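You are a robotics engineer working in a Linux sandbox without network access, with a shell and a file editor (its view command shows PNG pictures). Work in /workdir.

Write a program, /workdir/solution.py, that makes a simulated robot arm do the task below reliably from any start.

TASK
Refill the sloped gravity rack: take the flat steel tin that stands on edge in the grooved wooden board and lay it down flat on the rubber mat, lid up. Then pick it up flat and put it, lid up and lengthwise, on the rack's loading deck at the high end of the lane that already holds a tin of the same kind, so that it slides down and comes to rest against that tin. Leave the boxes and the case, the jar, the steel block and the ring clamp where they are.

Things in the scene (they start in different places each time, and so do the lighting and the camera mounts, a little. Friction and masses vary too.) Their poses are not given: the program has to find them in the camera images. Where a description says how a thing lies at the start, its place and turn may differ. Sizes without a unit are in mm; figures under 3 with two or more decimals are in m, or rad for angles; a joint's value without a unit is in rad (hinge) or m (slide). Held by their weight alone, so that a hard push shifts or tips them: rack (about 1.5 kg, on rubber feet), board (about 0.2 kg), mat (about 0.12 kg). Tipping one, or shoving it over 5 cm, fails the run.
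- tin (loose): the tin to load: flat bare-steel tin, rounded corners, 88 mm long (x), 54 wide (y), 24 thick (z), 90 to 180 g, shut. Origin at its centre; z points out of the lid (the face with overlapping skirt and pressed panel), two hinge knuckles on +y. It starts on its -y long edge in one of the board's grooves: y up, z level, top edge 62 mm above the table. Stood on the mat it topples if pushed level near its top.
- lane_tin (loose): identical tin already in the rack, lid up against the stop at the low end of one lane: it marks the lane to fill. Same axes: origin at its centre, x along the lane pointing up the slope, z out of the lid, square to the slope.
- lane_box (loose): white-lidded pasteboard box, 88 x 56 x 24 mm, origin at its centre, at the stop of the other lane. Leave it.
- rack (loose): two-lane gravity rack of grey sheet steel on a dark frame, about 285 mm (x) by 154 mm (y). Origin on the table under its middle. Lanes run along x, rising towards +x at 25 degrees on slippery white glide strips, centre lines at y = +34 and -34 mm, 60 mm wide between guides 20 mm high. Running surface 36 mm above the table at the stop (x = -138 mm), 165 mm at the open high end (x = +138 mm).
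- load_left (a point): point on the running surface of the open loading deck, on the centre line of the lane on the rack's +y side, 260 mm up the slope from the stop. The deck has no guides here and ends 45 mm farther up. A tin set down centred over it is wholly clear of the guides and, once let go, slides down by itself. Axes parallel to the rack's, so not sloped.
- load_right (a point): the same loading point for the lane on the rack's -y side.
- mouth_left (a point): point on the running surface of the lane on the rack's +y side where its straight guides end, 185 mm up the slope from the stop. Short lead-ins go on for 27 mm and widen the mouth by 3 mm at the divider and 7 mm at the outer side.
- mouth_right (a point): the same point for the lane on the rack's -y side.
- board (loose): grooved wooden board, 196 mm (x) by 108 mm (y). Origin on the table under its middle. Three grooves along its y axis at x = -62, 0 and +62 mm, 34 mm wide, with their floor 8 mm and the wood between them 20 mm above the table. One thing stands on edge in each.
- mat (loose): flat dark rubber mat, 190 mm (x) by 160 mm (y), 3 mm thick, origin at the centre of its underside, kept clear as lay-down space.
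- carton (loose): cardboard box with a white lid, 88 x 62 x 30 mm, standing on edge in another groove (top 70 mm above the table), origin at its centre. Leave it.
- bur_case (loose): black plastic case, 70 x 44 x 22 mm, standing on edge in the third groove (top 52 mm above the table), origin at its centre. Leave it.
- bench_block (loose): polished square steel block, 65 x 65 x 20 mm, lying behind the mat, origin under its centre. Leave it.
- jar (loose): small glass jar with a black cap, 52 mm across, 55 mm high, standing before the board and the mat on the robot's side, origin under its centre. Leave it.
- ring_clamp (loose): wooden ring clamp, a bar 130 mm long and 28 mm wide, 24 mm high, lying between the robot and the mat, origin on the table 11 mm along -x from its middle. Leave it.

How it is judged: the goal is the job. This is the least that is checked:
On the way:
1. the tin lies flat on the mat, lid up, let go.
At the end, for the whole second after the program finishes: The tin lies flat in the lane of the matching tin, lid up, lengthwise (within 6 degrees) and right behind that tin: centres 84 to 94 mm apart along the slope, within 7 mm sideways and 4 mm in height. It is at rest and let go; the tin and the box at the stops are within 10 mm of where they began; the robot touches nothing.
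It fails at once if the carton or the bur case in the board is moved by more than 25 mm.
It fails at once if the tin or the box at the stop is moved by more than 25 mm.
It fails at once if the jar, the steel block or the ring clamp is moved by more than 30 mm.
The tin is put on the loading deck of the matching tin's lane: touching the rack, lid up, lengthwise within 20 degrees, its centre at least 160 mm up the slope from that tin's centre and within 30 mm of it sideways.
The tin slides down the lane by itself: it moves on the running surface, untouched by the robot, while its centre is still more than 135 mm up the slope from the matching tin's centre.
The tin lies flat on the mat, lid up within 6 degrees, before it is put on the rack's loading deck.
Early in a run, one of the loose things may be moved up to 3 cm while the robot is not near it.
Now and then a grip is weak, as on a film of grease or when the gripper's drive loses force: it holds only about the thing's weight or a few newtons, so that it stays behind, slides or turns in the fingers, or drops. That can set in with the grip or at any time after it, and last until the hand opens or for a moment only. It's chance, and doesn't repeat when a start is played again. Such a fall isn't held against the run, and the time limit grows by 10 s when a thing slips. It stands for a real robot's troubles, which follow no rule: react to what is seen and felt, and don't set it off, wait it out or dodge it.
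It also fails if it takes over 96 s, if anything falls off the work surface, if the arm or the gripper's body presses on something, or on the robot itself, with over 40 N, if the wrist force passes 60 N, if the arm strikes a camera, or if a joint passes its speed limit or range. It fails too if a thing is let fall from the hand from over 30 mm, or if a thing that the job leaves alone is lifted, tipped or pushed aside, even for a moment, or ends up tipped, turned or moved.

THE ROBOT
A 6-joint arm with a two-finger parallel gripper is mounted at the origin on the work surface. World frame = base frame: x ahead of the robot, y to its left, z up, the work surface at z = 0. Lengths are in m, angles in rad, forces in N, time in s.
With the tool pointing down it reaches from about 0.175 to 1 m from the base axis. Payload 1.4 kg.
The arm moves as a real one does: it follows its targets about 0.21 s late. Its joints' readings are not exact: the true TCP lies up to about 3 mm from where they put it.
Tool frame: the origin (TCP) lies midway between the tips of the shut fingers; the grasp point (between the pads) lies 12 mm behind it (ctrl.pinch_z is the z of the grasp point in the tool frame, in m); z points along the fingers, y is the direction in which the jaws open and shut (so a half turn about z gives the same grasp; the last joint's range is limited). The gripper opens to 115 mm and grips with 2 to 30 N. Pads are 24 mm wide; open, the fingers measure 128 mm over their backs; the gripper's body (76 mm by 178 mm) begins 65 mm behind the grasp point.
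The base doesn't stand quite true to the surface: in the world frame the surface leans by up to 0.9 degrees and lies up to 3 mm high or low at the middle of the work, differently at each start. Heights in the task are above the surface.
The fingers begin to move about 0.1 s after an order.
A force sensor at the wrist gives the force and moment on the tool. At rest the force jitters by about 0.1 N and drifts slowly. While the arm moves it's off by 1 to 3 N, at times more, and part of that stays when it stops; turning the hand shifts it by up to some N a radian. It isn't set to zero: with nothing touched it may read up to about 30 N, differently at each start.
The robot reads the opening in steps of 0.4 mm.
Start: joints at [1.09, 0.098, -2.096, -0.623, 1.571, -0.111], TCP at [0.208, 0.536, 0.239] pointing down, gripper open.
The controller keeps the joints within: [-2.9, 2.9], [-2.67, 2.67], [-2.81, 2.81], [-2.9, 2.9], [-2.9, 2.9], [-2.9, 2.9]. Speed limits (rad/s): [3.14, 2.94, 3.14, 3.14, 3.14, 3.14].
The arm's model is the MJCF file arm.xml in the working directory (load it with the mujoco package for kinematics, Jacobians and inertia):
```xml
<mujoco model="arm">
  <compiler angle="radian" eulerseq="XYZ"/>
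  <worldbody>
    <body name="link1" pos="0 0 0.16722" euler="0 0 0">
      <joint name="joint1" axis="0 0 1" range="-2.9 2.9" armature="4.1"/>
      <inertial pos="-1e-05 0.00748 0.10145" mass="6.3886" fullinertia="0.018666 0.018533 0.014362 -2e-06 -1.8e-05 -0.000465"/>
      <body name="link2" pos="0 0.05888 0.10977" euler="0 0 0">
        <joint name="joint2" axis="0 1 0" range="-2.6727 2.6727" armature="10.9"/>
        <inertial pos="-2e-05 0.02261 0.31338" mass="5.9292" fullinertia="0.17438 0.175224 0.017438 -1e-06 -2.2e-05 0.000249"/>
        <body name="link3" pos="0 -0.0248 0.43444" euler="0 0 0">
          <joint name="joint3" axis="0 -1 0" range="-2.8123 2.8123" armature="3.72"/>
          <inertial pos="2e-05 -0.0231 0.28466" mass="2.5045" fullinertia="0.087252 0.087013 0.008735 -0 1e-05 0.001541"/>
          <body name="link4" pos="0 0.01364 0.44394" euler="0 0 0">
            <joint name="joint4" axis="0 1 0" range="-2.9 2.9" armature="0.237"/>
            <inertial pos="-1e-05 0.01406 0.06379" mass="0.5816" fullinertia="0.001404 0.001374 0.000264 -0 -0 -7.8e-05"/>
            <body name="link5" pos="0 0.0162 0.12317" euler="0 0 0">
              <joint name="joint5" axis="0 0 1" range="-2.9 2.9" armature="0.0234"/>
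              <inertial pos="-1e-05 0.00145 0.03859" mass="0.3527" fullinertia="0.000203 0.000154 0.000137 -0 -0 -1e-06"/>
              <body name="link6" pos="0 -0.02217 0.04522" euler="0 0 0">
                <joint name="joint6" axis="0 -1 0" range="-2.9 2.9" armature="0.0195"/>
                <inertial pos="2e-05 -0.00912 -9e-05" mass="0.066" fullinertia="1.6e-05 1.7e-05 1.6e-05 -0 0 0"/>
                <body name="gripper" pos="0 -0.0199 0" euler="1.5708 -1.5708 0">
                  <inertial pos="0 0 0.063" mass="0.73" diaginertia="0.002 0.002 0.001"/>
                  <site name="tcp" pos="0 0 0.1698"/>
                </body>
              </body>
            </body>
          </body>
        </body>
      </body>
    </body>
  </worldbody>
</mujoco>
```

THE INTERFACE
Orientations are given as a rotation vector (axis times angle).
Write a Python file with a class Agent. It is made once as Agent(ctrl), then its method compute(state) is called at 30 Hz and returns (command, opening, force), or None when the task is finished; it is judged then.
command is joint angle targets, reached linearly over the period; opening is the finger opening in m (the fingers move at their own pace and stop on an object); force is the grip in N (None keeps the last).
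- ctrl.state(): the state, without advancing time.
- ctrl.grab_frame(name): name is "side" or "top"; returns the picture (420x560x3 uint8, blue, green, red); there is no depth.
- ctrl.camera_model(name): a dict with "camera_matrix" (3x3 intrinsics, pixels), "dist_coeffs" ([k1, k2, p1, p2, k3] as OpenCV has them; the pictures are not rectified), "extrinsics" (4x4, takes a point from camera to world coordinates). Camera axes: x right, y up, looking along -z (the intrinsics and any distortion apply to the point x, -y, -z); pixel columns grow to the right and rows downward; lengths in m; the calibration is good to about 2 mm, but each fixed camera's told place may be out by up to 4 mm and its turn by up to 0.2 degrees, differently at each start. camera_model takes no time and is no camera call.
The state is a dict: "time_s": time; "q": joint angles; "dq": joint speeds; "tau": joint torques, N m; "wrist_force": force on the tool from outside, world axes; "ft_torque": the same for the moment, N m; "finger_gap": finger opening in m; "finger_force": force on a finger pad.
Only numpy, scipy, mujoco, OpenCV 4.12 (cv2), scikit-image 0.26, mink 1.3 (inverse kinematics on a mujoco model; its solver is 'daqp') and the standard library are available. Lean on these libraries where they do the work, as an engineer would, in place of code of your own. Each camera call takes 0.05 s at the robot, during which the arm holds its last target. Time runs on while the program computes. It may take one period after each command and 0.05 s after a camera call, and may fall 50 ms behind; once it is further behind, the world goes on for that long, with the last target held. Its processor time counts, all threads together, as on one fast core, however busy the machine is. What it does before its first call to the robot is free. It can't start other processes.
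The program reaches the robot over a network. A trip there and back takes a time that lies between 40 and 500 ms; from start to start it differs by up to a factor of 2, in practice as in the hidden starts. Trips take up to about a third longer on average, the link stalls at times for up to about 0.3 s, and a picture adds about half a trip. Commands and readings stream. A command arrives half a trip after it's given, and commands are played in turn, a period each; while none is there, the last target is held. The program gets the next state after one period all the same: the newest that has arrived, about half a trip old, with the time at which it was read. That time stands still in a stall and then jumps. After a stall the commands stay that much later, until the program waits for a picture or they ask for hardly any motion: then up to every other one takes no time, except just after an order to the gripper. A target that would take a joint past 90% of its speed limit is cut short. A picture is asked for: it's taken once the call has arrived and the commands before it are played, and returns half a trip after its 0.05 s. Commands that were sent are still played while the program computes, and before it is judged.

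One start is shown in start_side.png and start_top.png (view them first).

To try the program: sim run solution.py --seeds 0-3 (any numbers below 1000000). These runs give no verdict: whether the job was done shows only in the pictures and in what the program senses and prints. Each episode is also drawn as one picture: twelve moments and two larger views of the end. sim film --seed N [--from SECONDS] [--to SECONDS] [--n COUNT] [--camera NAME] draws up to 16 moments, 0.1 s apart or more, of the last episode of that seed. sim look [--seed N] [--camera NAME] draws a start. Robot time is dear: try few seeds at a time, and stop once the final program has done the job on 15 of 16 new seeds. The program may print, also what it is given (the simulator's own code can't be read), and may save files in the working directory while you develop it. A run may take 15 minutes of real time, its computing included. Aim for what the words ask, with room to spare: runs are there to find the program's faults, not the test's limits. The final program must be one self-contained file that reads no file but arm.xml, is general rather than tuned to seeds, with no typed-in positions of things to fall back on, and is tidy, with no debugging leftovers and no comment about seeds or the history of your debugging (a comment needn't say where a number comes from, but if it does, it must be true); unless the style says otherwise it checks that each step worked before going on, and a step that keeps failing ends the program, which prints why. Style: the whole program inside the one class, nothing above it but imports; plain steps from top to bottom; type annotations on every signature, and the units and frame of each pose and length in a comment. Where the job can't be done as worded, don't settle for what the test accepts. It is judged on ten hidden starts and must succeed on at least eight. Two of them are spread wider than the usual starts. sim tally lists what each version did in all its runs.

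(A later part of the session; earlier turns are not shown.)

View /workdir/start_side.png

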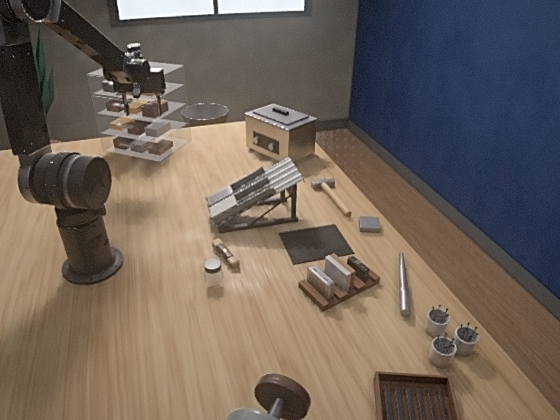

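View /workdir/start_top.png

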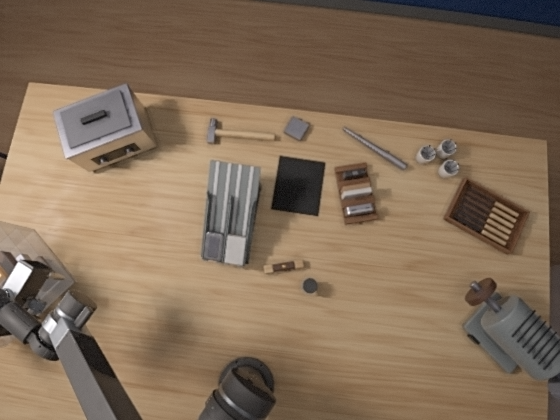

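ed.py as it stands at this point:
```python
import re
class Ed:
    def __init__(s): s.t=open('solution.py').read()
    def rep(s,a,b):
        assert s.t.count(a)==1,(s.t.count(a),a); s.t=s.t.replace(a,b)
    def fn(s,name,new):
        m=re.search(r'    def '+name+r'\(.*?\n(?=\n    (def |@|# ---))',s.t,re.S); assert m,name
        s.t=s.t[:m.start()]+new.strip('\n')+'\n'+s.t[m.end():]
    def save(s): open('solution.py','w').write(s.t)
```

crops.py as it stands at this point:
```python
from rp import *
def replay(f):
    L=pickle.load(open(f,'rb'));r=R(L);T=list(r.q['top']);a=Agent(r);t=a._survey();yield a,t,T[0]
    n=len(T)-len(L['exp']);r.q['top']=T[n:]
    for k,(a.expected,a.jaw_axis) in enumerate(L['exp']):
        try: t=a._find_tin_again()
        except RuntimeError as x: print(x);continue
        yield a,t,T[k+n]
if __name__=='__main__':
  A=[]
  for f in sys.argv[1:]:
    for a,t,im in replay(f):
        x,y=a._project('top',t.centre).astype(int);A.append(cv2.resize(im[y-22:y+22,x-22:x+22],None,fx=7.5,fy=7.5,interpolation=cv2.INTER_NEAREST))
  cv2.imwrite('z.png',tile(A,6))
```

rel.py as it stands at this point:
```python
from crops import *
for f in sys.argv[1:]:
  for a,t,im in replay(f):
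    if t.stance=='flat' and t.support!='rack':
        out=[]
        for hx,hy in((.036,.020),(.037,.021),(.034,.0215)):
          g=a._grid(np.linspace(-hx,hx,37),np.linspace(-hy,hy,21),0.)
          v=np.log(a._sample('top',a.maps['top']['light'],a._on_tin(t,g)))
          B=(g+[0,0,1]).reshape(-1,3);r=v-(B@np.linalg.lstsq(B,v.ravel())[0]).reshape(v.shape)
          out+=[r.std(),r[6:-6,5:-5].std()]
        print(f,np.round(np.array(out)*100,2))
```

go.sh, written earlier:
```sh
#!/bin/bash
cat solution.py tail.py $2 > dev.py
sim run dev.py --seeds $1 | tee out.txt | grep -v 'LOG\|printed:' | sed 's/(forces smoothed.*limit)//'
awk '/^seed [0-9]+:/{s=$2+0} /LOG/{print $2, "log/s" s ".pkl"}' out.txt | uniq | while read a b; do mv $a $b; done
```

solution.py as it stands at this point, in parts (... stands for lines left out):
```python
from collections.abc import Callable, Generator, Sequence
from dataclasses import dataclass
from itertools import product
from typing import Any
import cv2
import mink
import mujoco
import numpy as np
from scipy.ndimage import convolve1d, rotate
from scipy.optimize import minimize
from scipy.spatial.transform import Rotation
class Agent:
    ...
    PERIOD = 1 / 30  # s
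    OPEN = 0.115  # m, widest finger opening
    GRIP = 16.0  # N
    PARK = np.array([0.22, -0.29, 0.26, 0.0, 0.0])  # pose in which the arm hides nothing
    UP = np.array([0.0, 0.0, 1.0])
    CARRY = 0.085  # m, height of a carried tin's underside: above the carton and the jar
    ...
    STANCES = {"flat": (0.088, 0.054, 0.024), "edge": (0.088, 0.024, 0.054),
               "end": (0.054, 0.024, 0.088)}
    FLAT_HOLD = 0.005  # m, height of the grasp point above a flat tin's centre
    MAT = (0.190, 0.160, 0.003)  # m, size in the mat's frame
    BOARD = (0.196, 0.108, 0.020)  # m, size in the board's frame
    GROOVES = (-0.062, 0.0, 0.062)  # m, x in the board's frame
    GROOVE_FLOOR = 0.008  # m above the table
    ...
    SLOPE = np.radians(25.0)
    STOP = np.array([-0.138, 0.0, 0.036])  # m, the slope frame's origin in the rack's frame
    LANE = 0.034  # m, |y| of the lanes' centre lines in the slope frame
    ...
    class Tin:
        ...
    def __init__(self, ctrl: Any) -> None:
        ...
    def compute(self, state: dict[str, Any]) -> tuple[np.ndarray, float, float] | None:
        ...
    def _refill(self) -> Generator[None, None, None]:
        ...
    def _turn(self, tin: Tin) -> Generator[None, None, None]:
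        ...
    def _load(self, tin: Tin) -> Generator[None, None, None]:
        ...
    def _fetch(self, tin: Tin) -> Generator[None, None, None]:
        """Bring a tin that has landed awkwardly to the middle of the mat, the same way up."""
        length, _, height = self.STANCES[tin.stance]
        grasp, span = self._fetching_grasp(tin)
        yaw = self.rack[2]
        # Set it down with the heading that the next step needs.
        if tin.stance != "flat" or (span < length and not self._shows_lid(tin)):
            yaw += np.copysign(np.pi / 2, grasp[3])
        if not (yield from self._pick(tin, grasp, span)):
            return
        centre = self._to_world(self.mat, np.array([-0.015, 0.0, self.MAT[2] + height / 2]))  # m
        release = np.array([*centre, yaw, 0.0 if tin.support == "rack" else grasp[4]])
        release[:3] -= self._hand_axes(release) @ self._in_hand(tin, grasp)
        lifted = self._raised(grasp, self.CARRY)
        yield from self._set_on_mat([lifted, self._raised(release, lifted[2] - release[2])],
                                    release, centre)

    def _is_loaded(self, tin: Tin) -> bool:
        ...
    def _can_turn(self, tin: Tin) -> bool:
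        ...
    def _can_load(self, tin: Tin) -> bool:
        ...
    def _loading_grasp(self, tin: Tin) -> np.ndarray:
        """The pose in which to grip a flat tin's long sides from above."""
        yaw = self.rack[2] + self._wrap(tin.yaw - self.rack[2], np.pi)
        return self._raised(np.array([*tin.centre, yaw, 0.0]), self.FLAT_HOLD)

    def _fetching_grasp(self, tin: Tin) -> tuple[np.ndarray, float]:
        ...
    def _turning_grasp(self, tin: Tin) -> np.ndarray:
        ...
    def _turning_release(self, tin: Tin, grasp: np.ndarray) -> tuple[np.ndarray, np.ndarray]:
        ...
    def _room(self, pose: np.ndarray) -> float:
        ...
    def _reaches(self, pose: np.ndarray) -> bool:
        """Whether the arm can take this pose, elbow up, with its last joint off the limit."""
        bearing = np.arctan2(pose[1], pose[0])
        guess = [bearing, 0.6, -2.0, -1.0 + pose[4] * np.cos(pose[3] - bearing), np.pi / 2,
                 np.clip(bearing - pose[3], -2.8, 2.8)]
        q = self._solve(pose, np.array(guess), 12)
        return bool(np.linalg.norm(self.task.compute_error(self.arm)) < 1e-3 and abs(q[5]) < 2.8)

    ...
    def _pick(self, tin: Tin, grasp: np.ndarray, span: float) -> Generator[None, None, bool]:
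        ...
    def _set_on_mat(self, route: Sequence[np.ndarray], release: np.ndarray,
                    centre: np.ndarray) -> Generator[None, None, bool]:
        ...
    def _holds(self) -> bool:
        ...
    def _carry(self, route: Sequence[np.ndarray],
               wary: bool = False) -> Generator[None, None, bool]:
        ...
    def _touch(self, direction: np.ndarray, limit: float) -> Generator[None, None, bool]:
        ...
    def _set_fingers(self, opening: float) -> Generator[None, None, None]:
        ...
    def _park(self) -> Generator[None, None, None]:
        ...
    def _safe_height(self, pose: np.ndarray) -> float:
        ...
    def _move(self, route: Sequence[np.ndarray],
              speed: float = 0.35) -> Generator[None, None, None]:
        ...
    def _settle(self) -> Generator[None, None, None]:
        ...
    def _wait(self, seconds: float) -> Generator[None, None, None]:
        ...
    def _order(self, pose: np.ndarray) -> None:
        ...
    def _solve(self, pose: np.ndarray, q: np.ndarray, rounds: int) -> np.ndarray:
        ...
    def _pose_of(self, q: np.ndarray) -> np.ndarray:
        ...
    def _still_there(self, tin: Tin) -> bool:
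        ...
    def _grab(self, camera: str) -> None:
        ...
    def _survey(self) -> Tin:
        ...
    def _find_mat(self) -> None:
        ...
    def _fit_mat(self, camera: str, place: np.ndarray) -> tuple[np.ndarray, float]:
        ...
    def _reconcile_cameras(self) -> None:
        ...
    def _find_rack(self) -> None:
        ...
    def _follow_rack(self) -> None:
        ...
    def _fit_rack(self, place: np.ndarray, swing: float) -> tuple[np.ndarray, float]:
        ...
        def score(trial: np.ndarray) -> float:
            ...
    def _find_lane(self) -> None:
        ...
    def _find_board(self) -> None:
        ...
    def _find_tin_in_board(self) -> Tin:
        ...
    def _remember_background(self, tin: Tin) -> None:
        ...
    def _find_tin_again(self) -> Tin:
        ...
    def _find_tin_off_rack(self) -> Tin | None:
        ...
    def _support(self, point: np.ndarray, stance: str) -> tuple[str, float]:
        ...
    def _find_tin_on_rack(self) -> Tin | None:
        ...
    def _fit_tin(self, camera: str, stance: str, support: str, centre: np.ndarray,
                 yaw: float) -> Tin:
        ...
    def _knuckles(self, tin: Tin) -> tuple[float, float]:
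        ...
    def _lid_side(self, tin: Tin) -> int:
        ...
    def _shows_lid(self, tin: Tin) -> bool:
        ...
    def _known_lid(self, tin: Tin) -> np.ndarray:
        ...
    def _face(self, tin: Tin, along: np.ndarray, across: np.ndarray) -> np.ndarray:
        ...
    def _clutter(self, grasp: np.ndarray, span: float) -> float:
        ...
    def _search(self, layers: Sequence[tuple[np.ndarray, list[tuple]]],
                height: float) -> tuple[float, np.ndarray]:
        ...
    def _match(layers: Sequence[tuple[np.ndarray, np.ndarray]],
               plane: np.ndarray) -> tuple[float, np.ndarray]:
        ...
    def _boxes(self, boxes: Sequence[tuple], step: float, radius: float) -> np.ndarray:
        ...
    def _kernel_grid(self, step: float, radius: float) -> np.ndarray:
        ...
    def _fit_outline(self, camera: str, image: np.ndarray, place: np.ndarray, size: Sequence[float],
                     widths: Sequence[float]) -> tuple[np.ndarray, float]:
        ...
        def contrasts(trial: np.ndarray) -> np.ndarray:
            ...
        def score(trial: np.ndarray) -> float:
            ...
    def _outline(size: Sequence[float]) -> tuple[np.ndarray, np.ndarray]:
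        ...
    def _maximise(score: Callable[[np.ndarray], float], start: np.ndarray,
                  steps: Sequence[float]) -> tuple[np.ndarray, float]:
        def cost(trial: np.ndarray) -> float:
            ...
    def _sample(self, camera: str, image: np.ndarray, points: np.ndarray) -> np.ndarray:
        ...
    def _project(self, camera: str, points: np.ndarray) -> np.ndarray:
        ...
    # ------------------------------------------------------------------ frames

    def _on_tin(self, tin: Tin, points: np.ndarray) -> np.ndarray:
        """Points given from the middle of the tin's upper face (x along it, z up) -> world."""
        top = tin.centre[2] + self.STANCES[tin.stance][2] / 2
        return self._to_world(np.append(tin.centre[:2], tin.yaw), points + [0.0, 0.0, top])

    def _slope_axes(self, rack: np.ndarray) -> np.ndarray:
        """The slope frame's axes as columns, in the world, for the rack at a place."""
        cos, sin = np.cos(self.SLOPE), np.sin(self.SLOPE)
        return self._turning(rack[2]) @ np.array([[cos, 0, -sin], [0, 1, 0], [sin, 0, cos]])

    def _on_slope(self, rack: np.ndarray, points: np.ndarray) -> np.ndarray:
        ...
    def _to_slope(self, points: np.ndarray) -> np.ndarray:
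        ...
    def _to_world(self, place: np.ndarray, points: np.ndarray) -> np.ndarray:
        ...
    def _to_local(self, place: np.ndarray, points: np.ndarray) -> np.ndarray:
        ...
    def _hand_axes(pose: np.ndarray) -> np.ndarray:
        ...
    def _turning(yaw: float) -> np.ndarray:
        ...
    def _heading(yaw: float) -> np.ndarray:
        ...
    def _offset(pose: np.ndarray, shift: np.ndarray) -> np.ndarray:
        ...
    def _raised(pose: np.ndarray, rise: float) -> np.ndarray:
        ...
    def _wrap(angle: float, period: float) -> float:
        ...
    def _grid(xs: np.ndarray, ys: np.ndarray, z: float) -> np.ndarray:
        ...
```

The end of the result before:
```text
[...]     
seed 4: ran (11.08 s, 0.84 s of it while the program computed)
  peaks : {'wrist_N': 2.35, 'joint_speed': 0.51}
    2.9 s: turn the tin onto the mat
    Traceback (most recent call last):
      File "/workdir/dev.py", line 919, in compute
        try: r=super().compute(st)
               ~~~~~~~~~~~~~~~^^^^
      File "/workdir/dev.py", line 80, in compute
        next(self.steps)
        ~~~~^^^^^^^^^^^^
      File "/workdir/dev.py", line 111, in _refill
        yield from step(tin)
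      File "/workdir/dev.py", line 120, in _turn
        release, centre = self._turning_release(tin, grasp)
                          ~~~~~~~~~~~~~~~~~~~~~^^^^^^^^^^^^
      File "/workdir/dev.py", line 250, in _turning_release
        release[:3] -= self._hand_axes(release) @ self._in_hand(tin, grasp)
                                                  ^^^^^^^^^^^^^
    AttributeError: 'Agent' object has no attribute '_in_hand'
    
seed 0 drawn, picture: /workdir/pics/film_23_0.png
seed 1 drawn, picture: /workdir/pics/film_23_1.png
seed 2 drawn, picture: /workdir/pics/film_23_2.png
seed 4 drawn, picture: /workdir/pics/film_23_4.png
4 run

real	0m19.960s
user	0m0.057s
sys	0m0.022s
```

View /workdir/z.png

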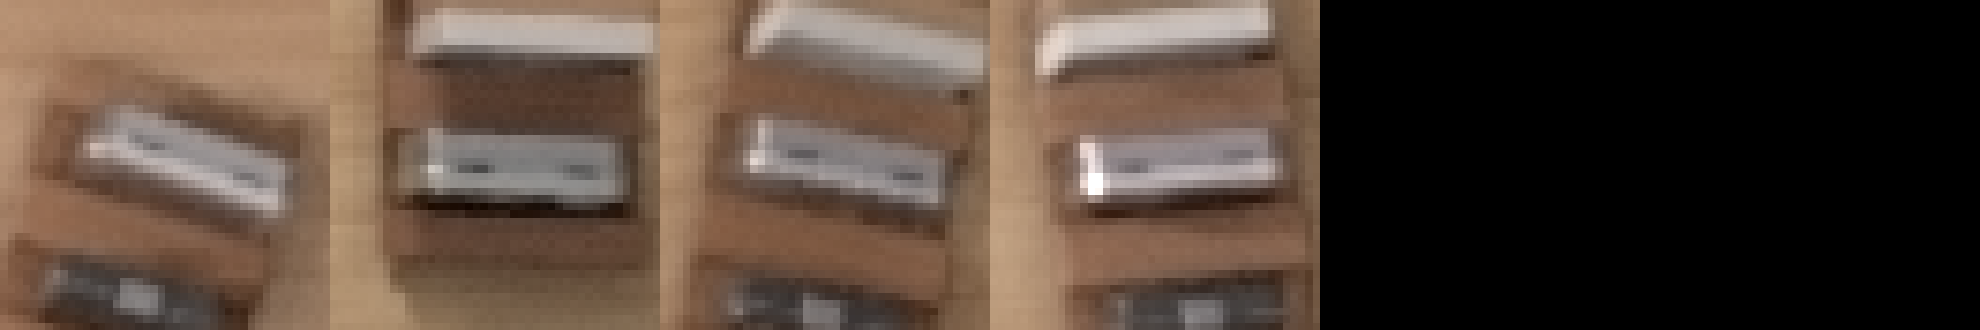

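```bash
cd /workdir; python - <<'E'
from ed import Ed
e=Ed()
e.rep('''    def _slope_axes(''','''    def _in_hand(self, tin: Tin, grasp: np.ndarray) -> np.ndarray:
        """The tin's centre from the grasp point (m, tool axes) when it is gripped in this pose."""
        return (tin.centre - grasp[:3]) @ self._hand_axes(grasp)

    def _slope_axes(''')
e.save()
E
cat > lint.py <<'E'
import re
from crops import *
t=open('solution.py').read()
bad=[n for n in set(re.findall(r'self\.(\w+)',t)) if not hasattr(Agent,n) and not re.search(r'self\.'+n+r'\b[^\n(]* = |self\.'+n+':',t)]
assert not bad,bad
for f in ('keep/f9.pkl','keep/f10.pkl','keep/s9.pkl'):
  for a,t,im in replay(f):
    if t.support=='rack': print(a._is_loaded(t));continue
    a._fetching_grasp(t);a._turning_release(t,a._turning_grasp(t))
    print(t.stance,t.stance=='flat' and a._shows_lid(t),a._can_turn(t),a._can_load(t),end=' | ')
E
python lint.py && ./go.sh 0,1,2,4 x1.py; python crops.py log/s{0,1,2,4}.pkl
```

View /workdir/z.png

```text
edge False True False | flat False True True | edge False True True | flat True True True | True
edge False True False | flat False True True | edge False True True | flat True True True | True
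edge False True False | edge False True False | flat True True True | flat True True True | edge False True True | flat True True True | seed 0: ran (98.09 s, 2.34 s of it while the program computed)
  peaks : {'wrist_N': 23.57, 'joint_speed': 0.66}
    2.9 s: turn the tin onto the mat
    The tin slipped out of the fingers.
       tin flat board [-30.2 -44.  -91.2] yaw 90.9 score 0.44 cal [0. 0.] rim 0.992
    13.1 s: bring the tin to the middle of the mat
       touch False depth 5.0 of 5 peak 0.7 gap 114.9 ff 0.0
    The tin slipped out of the fingers.
       tin flat board [  1.6   3.9 -32.7] yaw 90.5 score 0.43 cal [0. 0.] rim 0.989
    21.0 s: bring the tin to the middle of the mat
       touch False depth 5.0 of 5 peak 1.1 gap 114.9 ff 0.0
    The tin slipped out of the fingers.
       tin flat board [  1.8   3.4 -34.3] yaw 89.8 score 0.44 cal [0. 0.] rim 0.990
    29.4 s: bring the tin to the middle of the mat
       touch False depth 5.0 of 5 peak 0.5 gap 114.9 ff 0.0
       touch True depth 16.6 of 36 peak 8.9 gap 87.8 ff 16.0
       tin flat mat [ 1.5 -0.5 -0. ] yaw 90.1 score 0.45 cal [-1.3 -4.2] rim 1.024
    46.0 s: turn the tin onto the mat
       touch False depth 5.0 of 5 peak 0.5 gap 114.9 ff 0.0
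       touch True depth 14.2 of 36 peak 11.4 gap 87.8 ff 16.0
       tin edge mat [-0.5  4.6 -0. ] yaw -149.6 score 0.32 cal [0. 0.] rim 0.154
    61.8 s: turn the tin onto the mat
       touch True depth 14.7 of 36 peak 7.6 gap 87.8 ff 16.0
       tin flat mat [ 5.3 -1.6 -0. ] yaw 90.4 score 0.31 cal [0.6 1.9] rim 1.234
    77.5 s: load the tin into its lane
       touch False depth 5.0 of 5 peak 0.9 gap 83.9 ff 0.0
       touch True depth 13.3 of 30 peak 6.1 gap 54.1 ff 16.0
       tin flat rack [132.  38.  12.] yaw 0.0 score 1.73 cal [0. 0.] rim 1.058
    Done: the tin rests behind the matching tin.
seed 1: ran (79.82 s, 1.44 s of it while the program computed)
  peaks : {'wrist_N': 14.3, 'joint_speed': 0.62}
    3.0 s: turn the tin onto the mat
    The tin slipped out of the fingers.
       tin flat table [ -62.7   -5.7 -111.2] yaw 96.6 score 0.32 cal [0. 0.] rim 0.998
    12.4 s: bring the tin to the middle of the mat
       touch False depth 5.0 of 5 peak 0.7 gap 114.9 ff 0.0
       touch True depth 24.4 of 36 peak 7.7 gap 87.8 ff 15.6
       tin flat mat [-1.2  0.1 -0. ] yaw 90.3 score 0.54 cal [-0.3 -3.6] rim 1.023
    28.3 s: turn the tin onto the mat
       touch False depth 5.0 of 5 peak 0.4 gap 114.9 ff 0.0
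       touch True depth 19.9 of 36 peak 7.5 gap 87.8 ff 16.0
       tin edge mat [-1.1  2.  -0. ] yaw -150.1 score 0.36 cal [0. 0.] rim 0.289
    44.3 s: turn the tin onto the mat
       touch True depth 19.0 of 36 peak 5.3 gap 87.8 ff 16.0
       tin flat mat [-0.  0. -0.] yaw 89.2 score 0.49 cal [-0.1 -0.9] rim 1.100
    60.1 s: load the tin into its lane
       touch False depth 5.0 of 5 peak 0.5 gap 83.9 ff 0.0
       touch True depth 17.1 of 30 peak 7.4 gap 54.1 ff 16.0
       tin flat rack [136.  30.  12.] yaw 0.0 score 1.29 cal [0. 0.] rim 0.972
    Done: the tin rests behind the matching tin.
seed 2: ran (55.34 s, 1.31 s of it while the program computed)
  peaks : {'wrist_N': 23.99, 'joint_speed': 0.65}
    3.0 s: turn the tin onto the mat
    The tin slipped out of the fingers.
       tin flat mat [ 45.8 -12.5 -91. ] yaw 106.7 score 0.39 cal [0. 0.] rim 1.149
    13.1 s: bring the tin to the middle of the mat
       touch False depth 5.0 of 5 peak 0.2 gap 83.9 ff 0.0
    The tin slipped out of the fingers.
       tin flat mat [  4.7  -0.2 -29.2] yaw 106.2 score 0.41 cal [0. 0.] rim 1.147
    21.3 s: bring the tin to the middle of the mat
       touch False depth 5.0 of 5 peak 0.4 gap 83.9 ff 0.0
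       touch True depth 19.3 of 36 peak 11.0 gap 54.1 ff 16.0
       tin flat mat [ 6.2 -1.7 -0. ] yaw 180.5 score 0.48 cal [-0.6 -2.3] rim 1.209
    36.9 s: load the tin into its lane
       touch False depth 5.0 of 5 peak 0.0 gap 83.9 ff 0.0
       touch True depth 8.8 of 30 peak 6.7 gap 54.1 ff 16.0
       tin flat rack [134.  32.  12.] yaw 0.0 score 1.27 cal [0. 0.] rim 1.066
    Done: the tin rests behind the matching tin.
seed 4: ran (68.22 s, 1.17 s of it while the program computed)
  peaks : {'wrist_N': 14.24, 'joint_speed': 0.64}
    2.9 s: turn the tin onto the mat
       touch True depth 15.3 of 36 peak 5.4 gap 87.8 ff 16.0
       tin flat mat [ 2.1 -0.6 -0. ] yaw 90.5 score 0.44 cal [-0.7 -2.7] rim 1.216
    19.9 s: load the tin into its lane
       touch False depth 5.0 of 5 peak 0.3 gap 83.9 ff 0.0
    The tin slipped out of the fingers.
       tin flat table [  76.2 -110.7 -204.6] yaw 145.0 score 0.38 cal [0. 0.] rim 1.187
    31.4 s: bring the tin to the middle of the mat
       touch False depth 5.0 of 5 peak 0.8 gap 83.9 ff 0.0
       touch True depth 19.3 of 36 peak 5.4 gap 54.1 ff 16.0
       tin flat mat [ 4.  -1.1 -0. ] yaw 180.5 score 0.44 cal [-0.  -0.2] rim 1.241
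    47.8 s: load the tin into its lane
       touch False depth 5.0 of 5 peak 0.6 gap 83.9 ff 0.0
       touch True depth 17.9 of 30 peak 8.4 gap 54.1 ff 16.0
       tin flat rack [134.  30.  12.] yaw 0.0 score 1.48 cal [0. 0.] rim 1.103
    Done: the tin rests behind the matching tin.
seed 0 drawn, picture: /workdir/pics/film_27_0.png
seed 1 drawn, picture: /workdir/pics/film_27_1.png
seed 2 drawn, picture: /workdir/pics/film_27_2.png
seed 4 drawn, picture: /workdir/pics/film_27_4.png
4 run
```

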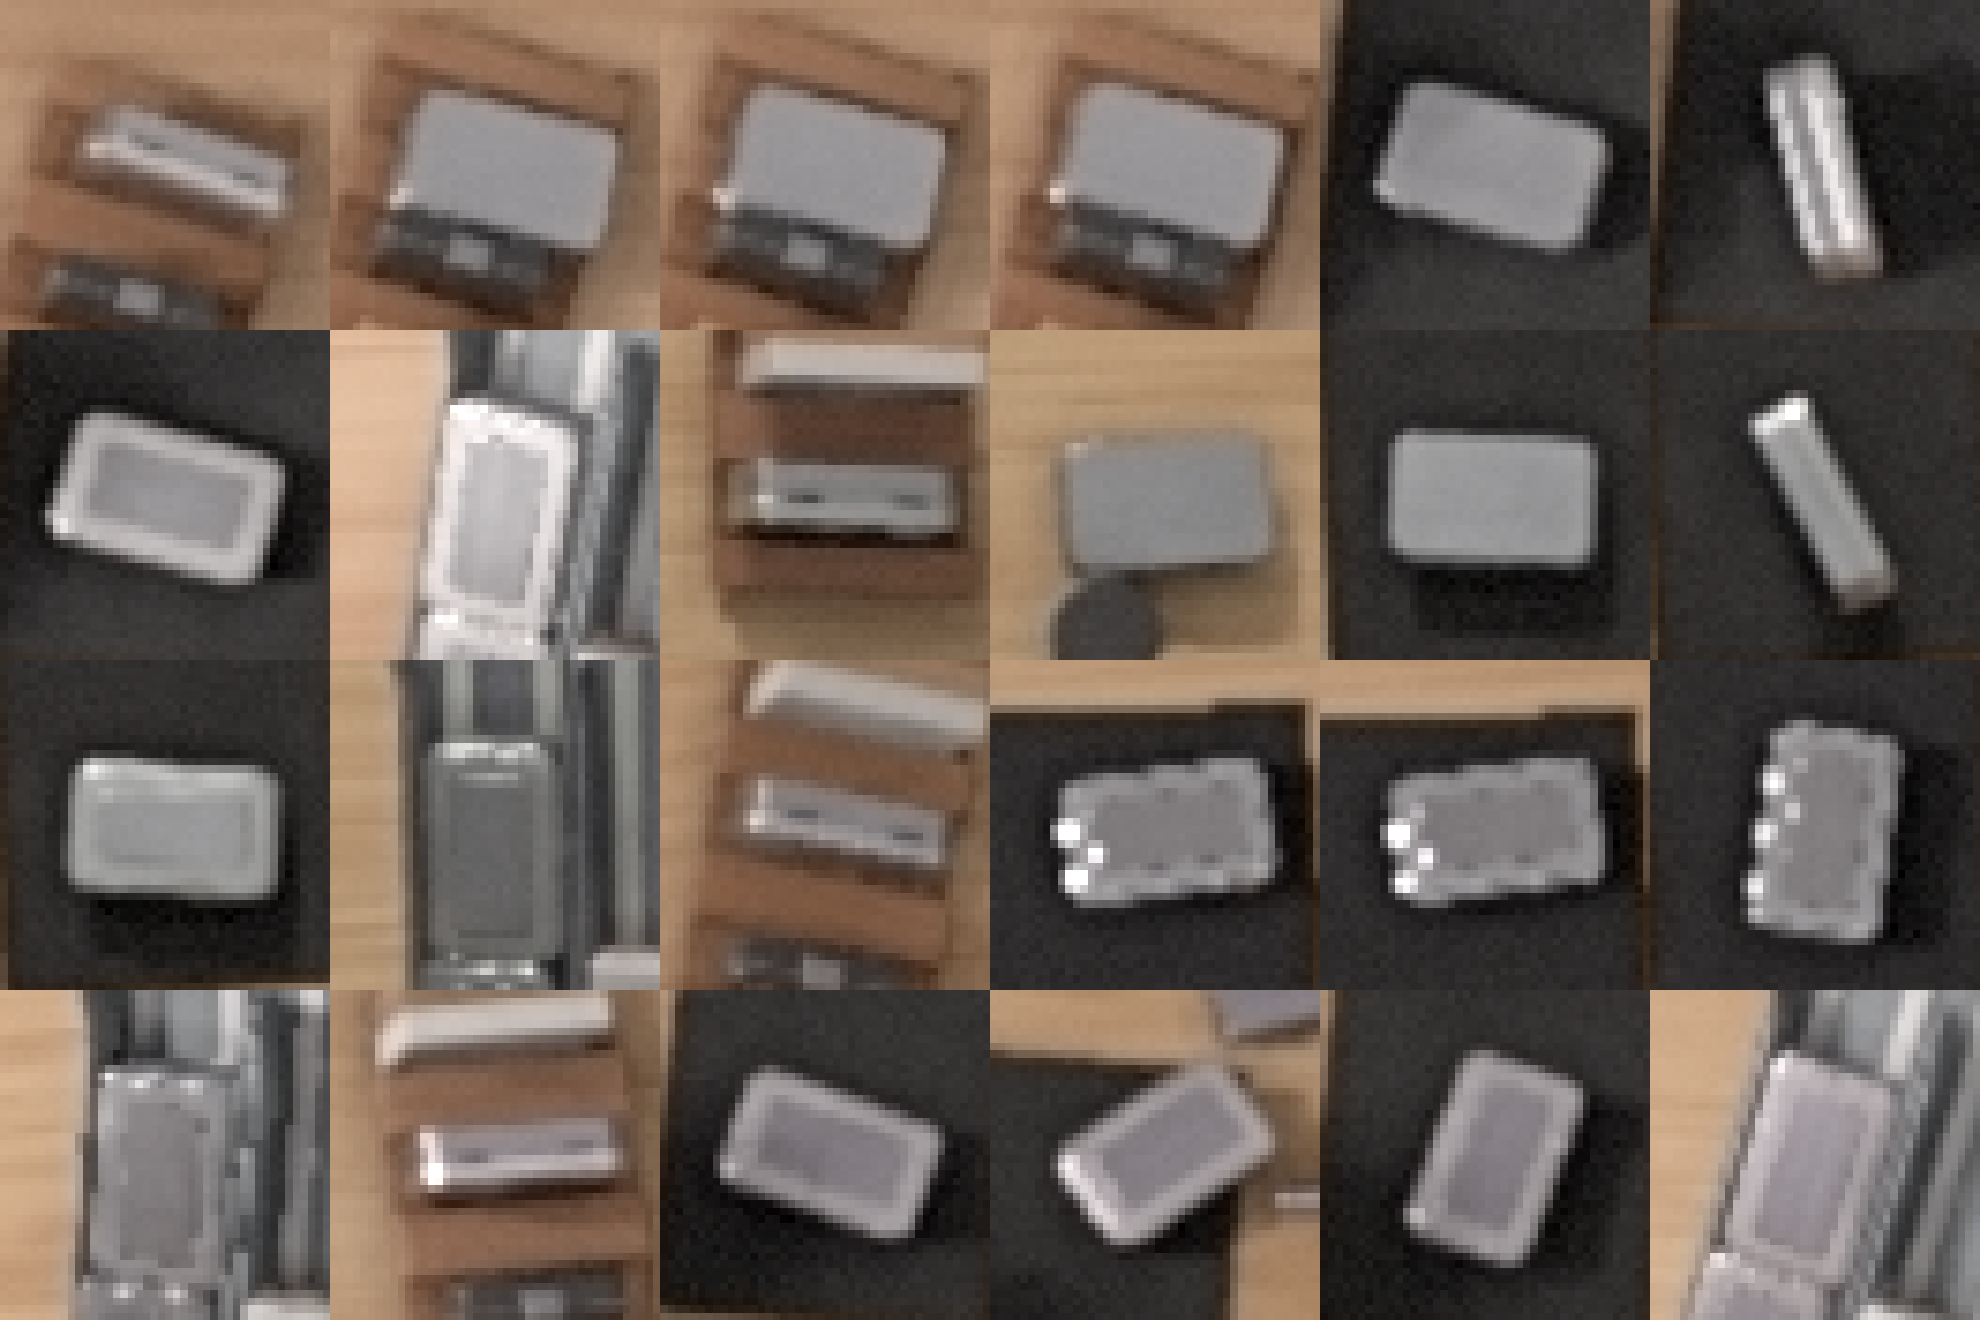

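```bash
cd /workdir; for s in 0 1 2 4; do cp log/s$s.pkl keep/d$s.pkl; done; python rel.py keep/d?.pkl
cat > ff.py <<'E'
import pickle,sys
for f in sys.argv[1:]:
    S=pickle.load(open(f,'rb'))['st']
    for k in range(30,len(S)):
        if S[k]['op']<.08 and S[k]['finger_gap']<S[k]['op']+.006<=S[k-1]['finger_gap']:
            print(f,S[k]['time_s'],[round(x['finger_force']) for x in S[k-40:k+1:2]])
E
python ff.py keep/d?.pkl
python - <<'E'
from ed import Ed
e=Ed()
e.rep('''        yaw = self.rack[2]
        # Set it down with the heading that the next step needs.
        if tin.stance != "flat" or (span < length and not self._shows_lid(tin)):
            yaw += np.copysign(np.pi / 2, grasp[3])
''','''        # A tin that has yet to be turned is set down so that the hand can lean fore and aft.
        yaw = self.rack[2]
        if tin.stance == "flat" and span < length and not self._shows_lid(tin):
            yaw += np.copysign(np.pi / 2, grasp[3])
        elif tin.stance != "flat" and np.cos(self._turning_grasp(tin)[3] - grasp[3]) < 0:
            yaw = np.arctan2(self.mat[1], self.mat[0]) + np.copysign(2.5, grasp[3])
''')
e.rep('''elbow up, with its last joint off the limit.''','''elbow up, off its limits and clear of its base.''')
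e.rep('''        return bool(np.linalg.norm(self.task.compute_error(self.arm)) < 1e-3 and abs(q[5]) < 2.8)
''','''        wrist = self.arm.data.body("link4").xpos  # m, world
        return bool(np.linalg.norm(self.task.compute_error(self.arm)) < 1e-3 and abs(q[5]) < 2.8
                    and np.hypot(wrist[0], wrist[1]) > 0.155)
''')
e.rep("np.array([-0.015, 0.0, self.MAT[2] + height / 2]))  # m","np.array([0.0, 0.0, self.MAT[2] + height / 2]))  # m")
e.save()
E
cat > x2.py <<'E'

_B2=Agent
class Agent(_B2):
    a=0;b=0
    def _still_there(s,t):
        s.a+=1; return super()._still_there(t) and s.a>1
    def _can_turn(s,t): return t.support!='board' and super()._can_turn(t)
    def compute(s,st):
        if s.b<1 and s.opening<.05 and s.pose[2]>.1: s.b+=1; st=dict(st,finger_force=8.)
        return super().compute(st)
E
python lint.py && ./go.sh 11 x2.py
```

```text
keep/d0.pkl [1.03 0.72 1.24 0.73 1.09 0.7 ]
keep/d0.pkl [0.98 0.67 1.18 0.69 1.11 0.68]
keep/d0.pkl [0.8  0.55 0.95 0.59 0.91 0.54]
keep/d0.pkl [2.55 1.64 2.67 1.7  2.57 1.66]
keep/d0.pkl [8.8  2.41 9.34 2.43 9.16 2.23]
keep/d1.pkl [1.32 0.92 1.47 0.93 1.41 0.96]
keep/d1.pkl [1.57 1.   1.66 1.   1.48 0.96]
keep/d1.pkl [4.82 2.56 5.19 2.65 5.24 2.58]
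keep/d2.pkl [10.44  3.18 10.95  3.3   9.74  2.74]
keep/d2.pkl [10.52  3.61 10.91  3.74  9.87  3.16]
keep/d2.pkl [8.42 2.54 9.19 2.97 9.47 3.34]
keep/d4.pkl [ 9.57  3.39 10.1   3.53  9.44  3.26]
keep/d4.pkl [10.78  4.59 11.39  4.74  9.73  3.91]
keep/d4.pkl [9.02 2.49 9.57 2.65 9.49 2.36]
keep/d0.pkl 11.0667 [16, 16, 16, 16, 16, 16, 16, 16, 16, 16, 16, 16, 16, 16, 0, 0, 0, 0, 0, 0, 0]
keep/d0.pkl 19.2833 [0, 0, 0, 0, 0, 0, 16, 16, 16, 10, 9, 9, 9, 9, 9, 9, 9, 9, 9, 9, 0]
keep/d0.pkl 27.6167 [0, 0, 16, 16, 16, 3, 3, 3, 3, 3, 3, 3, 3, 3, 3, 3, 3, 3, 3, 0, 0]
keep/d1.pkl 10.6417 [16, 16, 16, 16, 16, 16, 16, 16, 16, 16, 16, 16, 16, 16, 0, 0, 0, 0, 0, 0, 0]
keep/d2.pkl 11.2 [16, 16, 16, 16, 16, 16, 16, 16, 16, 16, 16, 16, 16, 16, 0, 0, 0, 0, 0, 0, 0]
keep/d2.pkl 19.5833 [0, 0, 0, 1, 16, 16, 16, 9, 4, 3, 3, 3, 3, 3, 3, 3, 3, 3, 3, 3, 0]
keep/d4.pkl 28.0667 [16, 16, 16, 16, 16, 16, 16, 16, 16, 16, 16, 16, 16, 16, 16, 0, 0, 0, 0, 0, 0]
edge False True False | flat False True True | edge False True True | flat True True True | True
edge False True False | flat False True True | edge False True True | flat True True True | True
edge False True False | edge False True False | flat True True True | flat True True True | edge False True True | flat True True True | seed 11: ran (71.69 s, 1.82 s of it while the program computed)
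  peaks : {'wrist_N': 34.41, 'joint_speed': 0.62}
    3.0 s: bring the tin to the middle of the mat
    The tin is no longer where it was seen.
    7.3 s: bring the tin to the middle of the mat
       touch True depth 20.3 of 36 peak 16.0 gap 87.8 ff 16.0
       tin edge mat [-0.8  0.6 -0. ] yaw 90.2 score 0.42 cal [0. 0.] rim 0.336
    22.6 s: turn the tin onto the mat
       touch True depth 19.7 of 36 peak 10.5 gap 87.8 ff 16.0
       tin flat mat [-4.8  1.3 -0. ] yaw 91.4 score 0.44 cal [-0.2 -0.9] rim 1.025
    36.4 s: load the tin into its lane
       touch False depth 5.0 of 5 peak 0.1 gap 83.9 ff 0.0
    The grip has weakened.
       touch True depth 19.6 of 36 peak 24.8 gap 54.1 ff 16.0
       tin flat mat [-0. -0.  0.] yaw 92.0 score 0.42 cal [ 2.  -0.5] rim 1.027
    52.0 s: load the tin into its lane
       touch False depth 5.0 of 5 peak 0.4 gap 83.9 ff 0.0
       touch True depth 17.1 of 30 peak 8.7 gap 54.1 ff 15.9
       tin flat rack [132. -30.  12.] yaw 0.0 score 1.23 cal [0. 0.] rim 0.976
    Done: the tin rests behind the matching tin.
seed 11 drawn, picture: /workdir/pics/film_28_11.png
1 run
```

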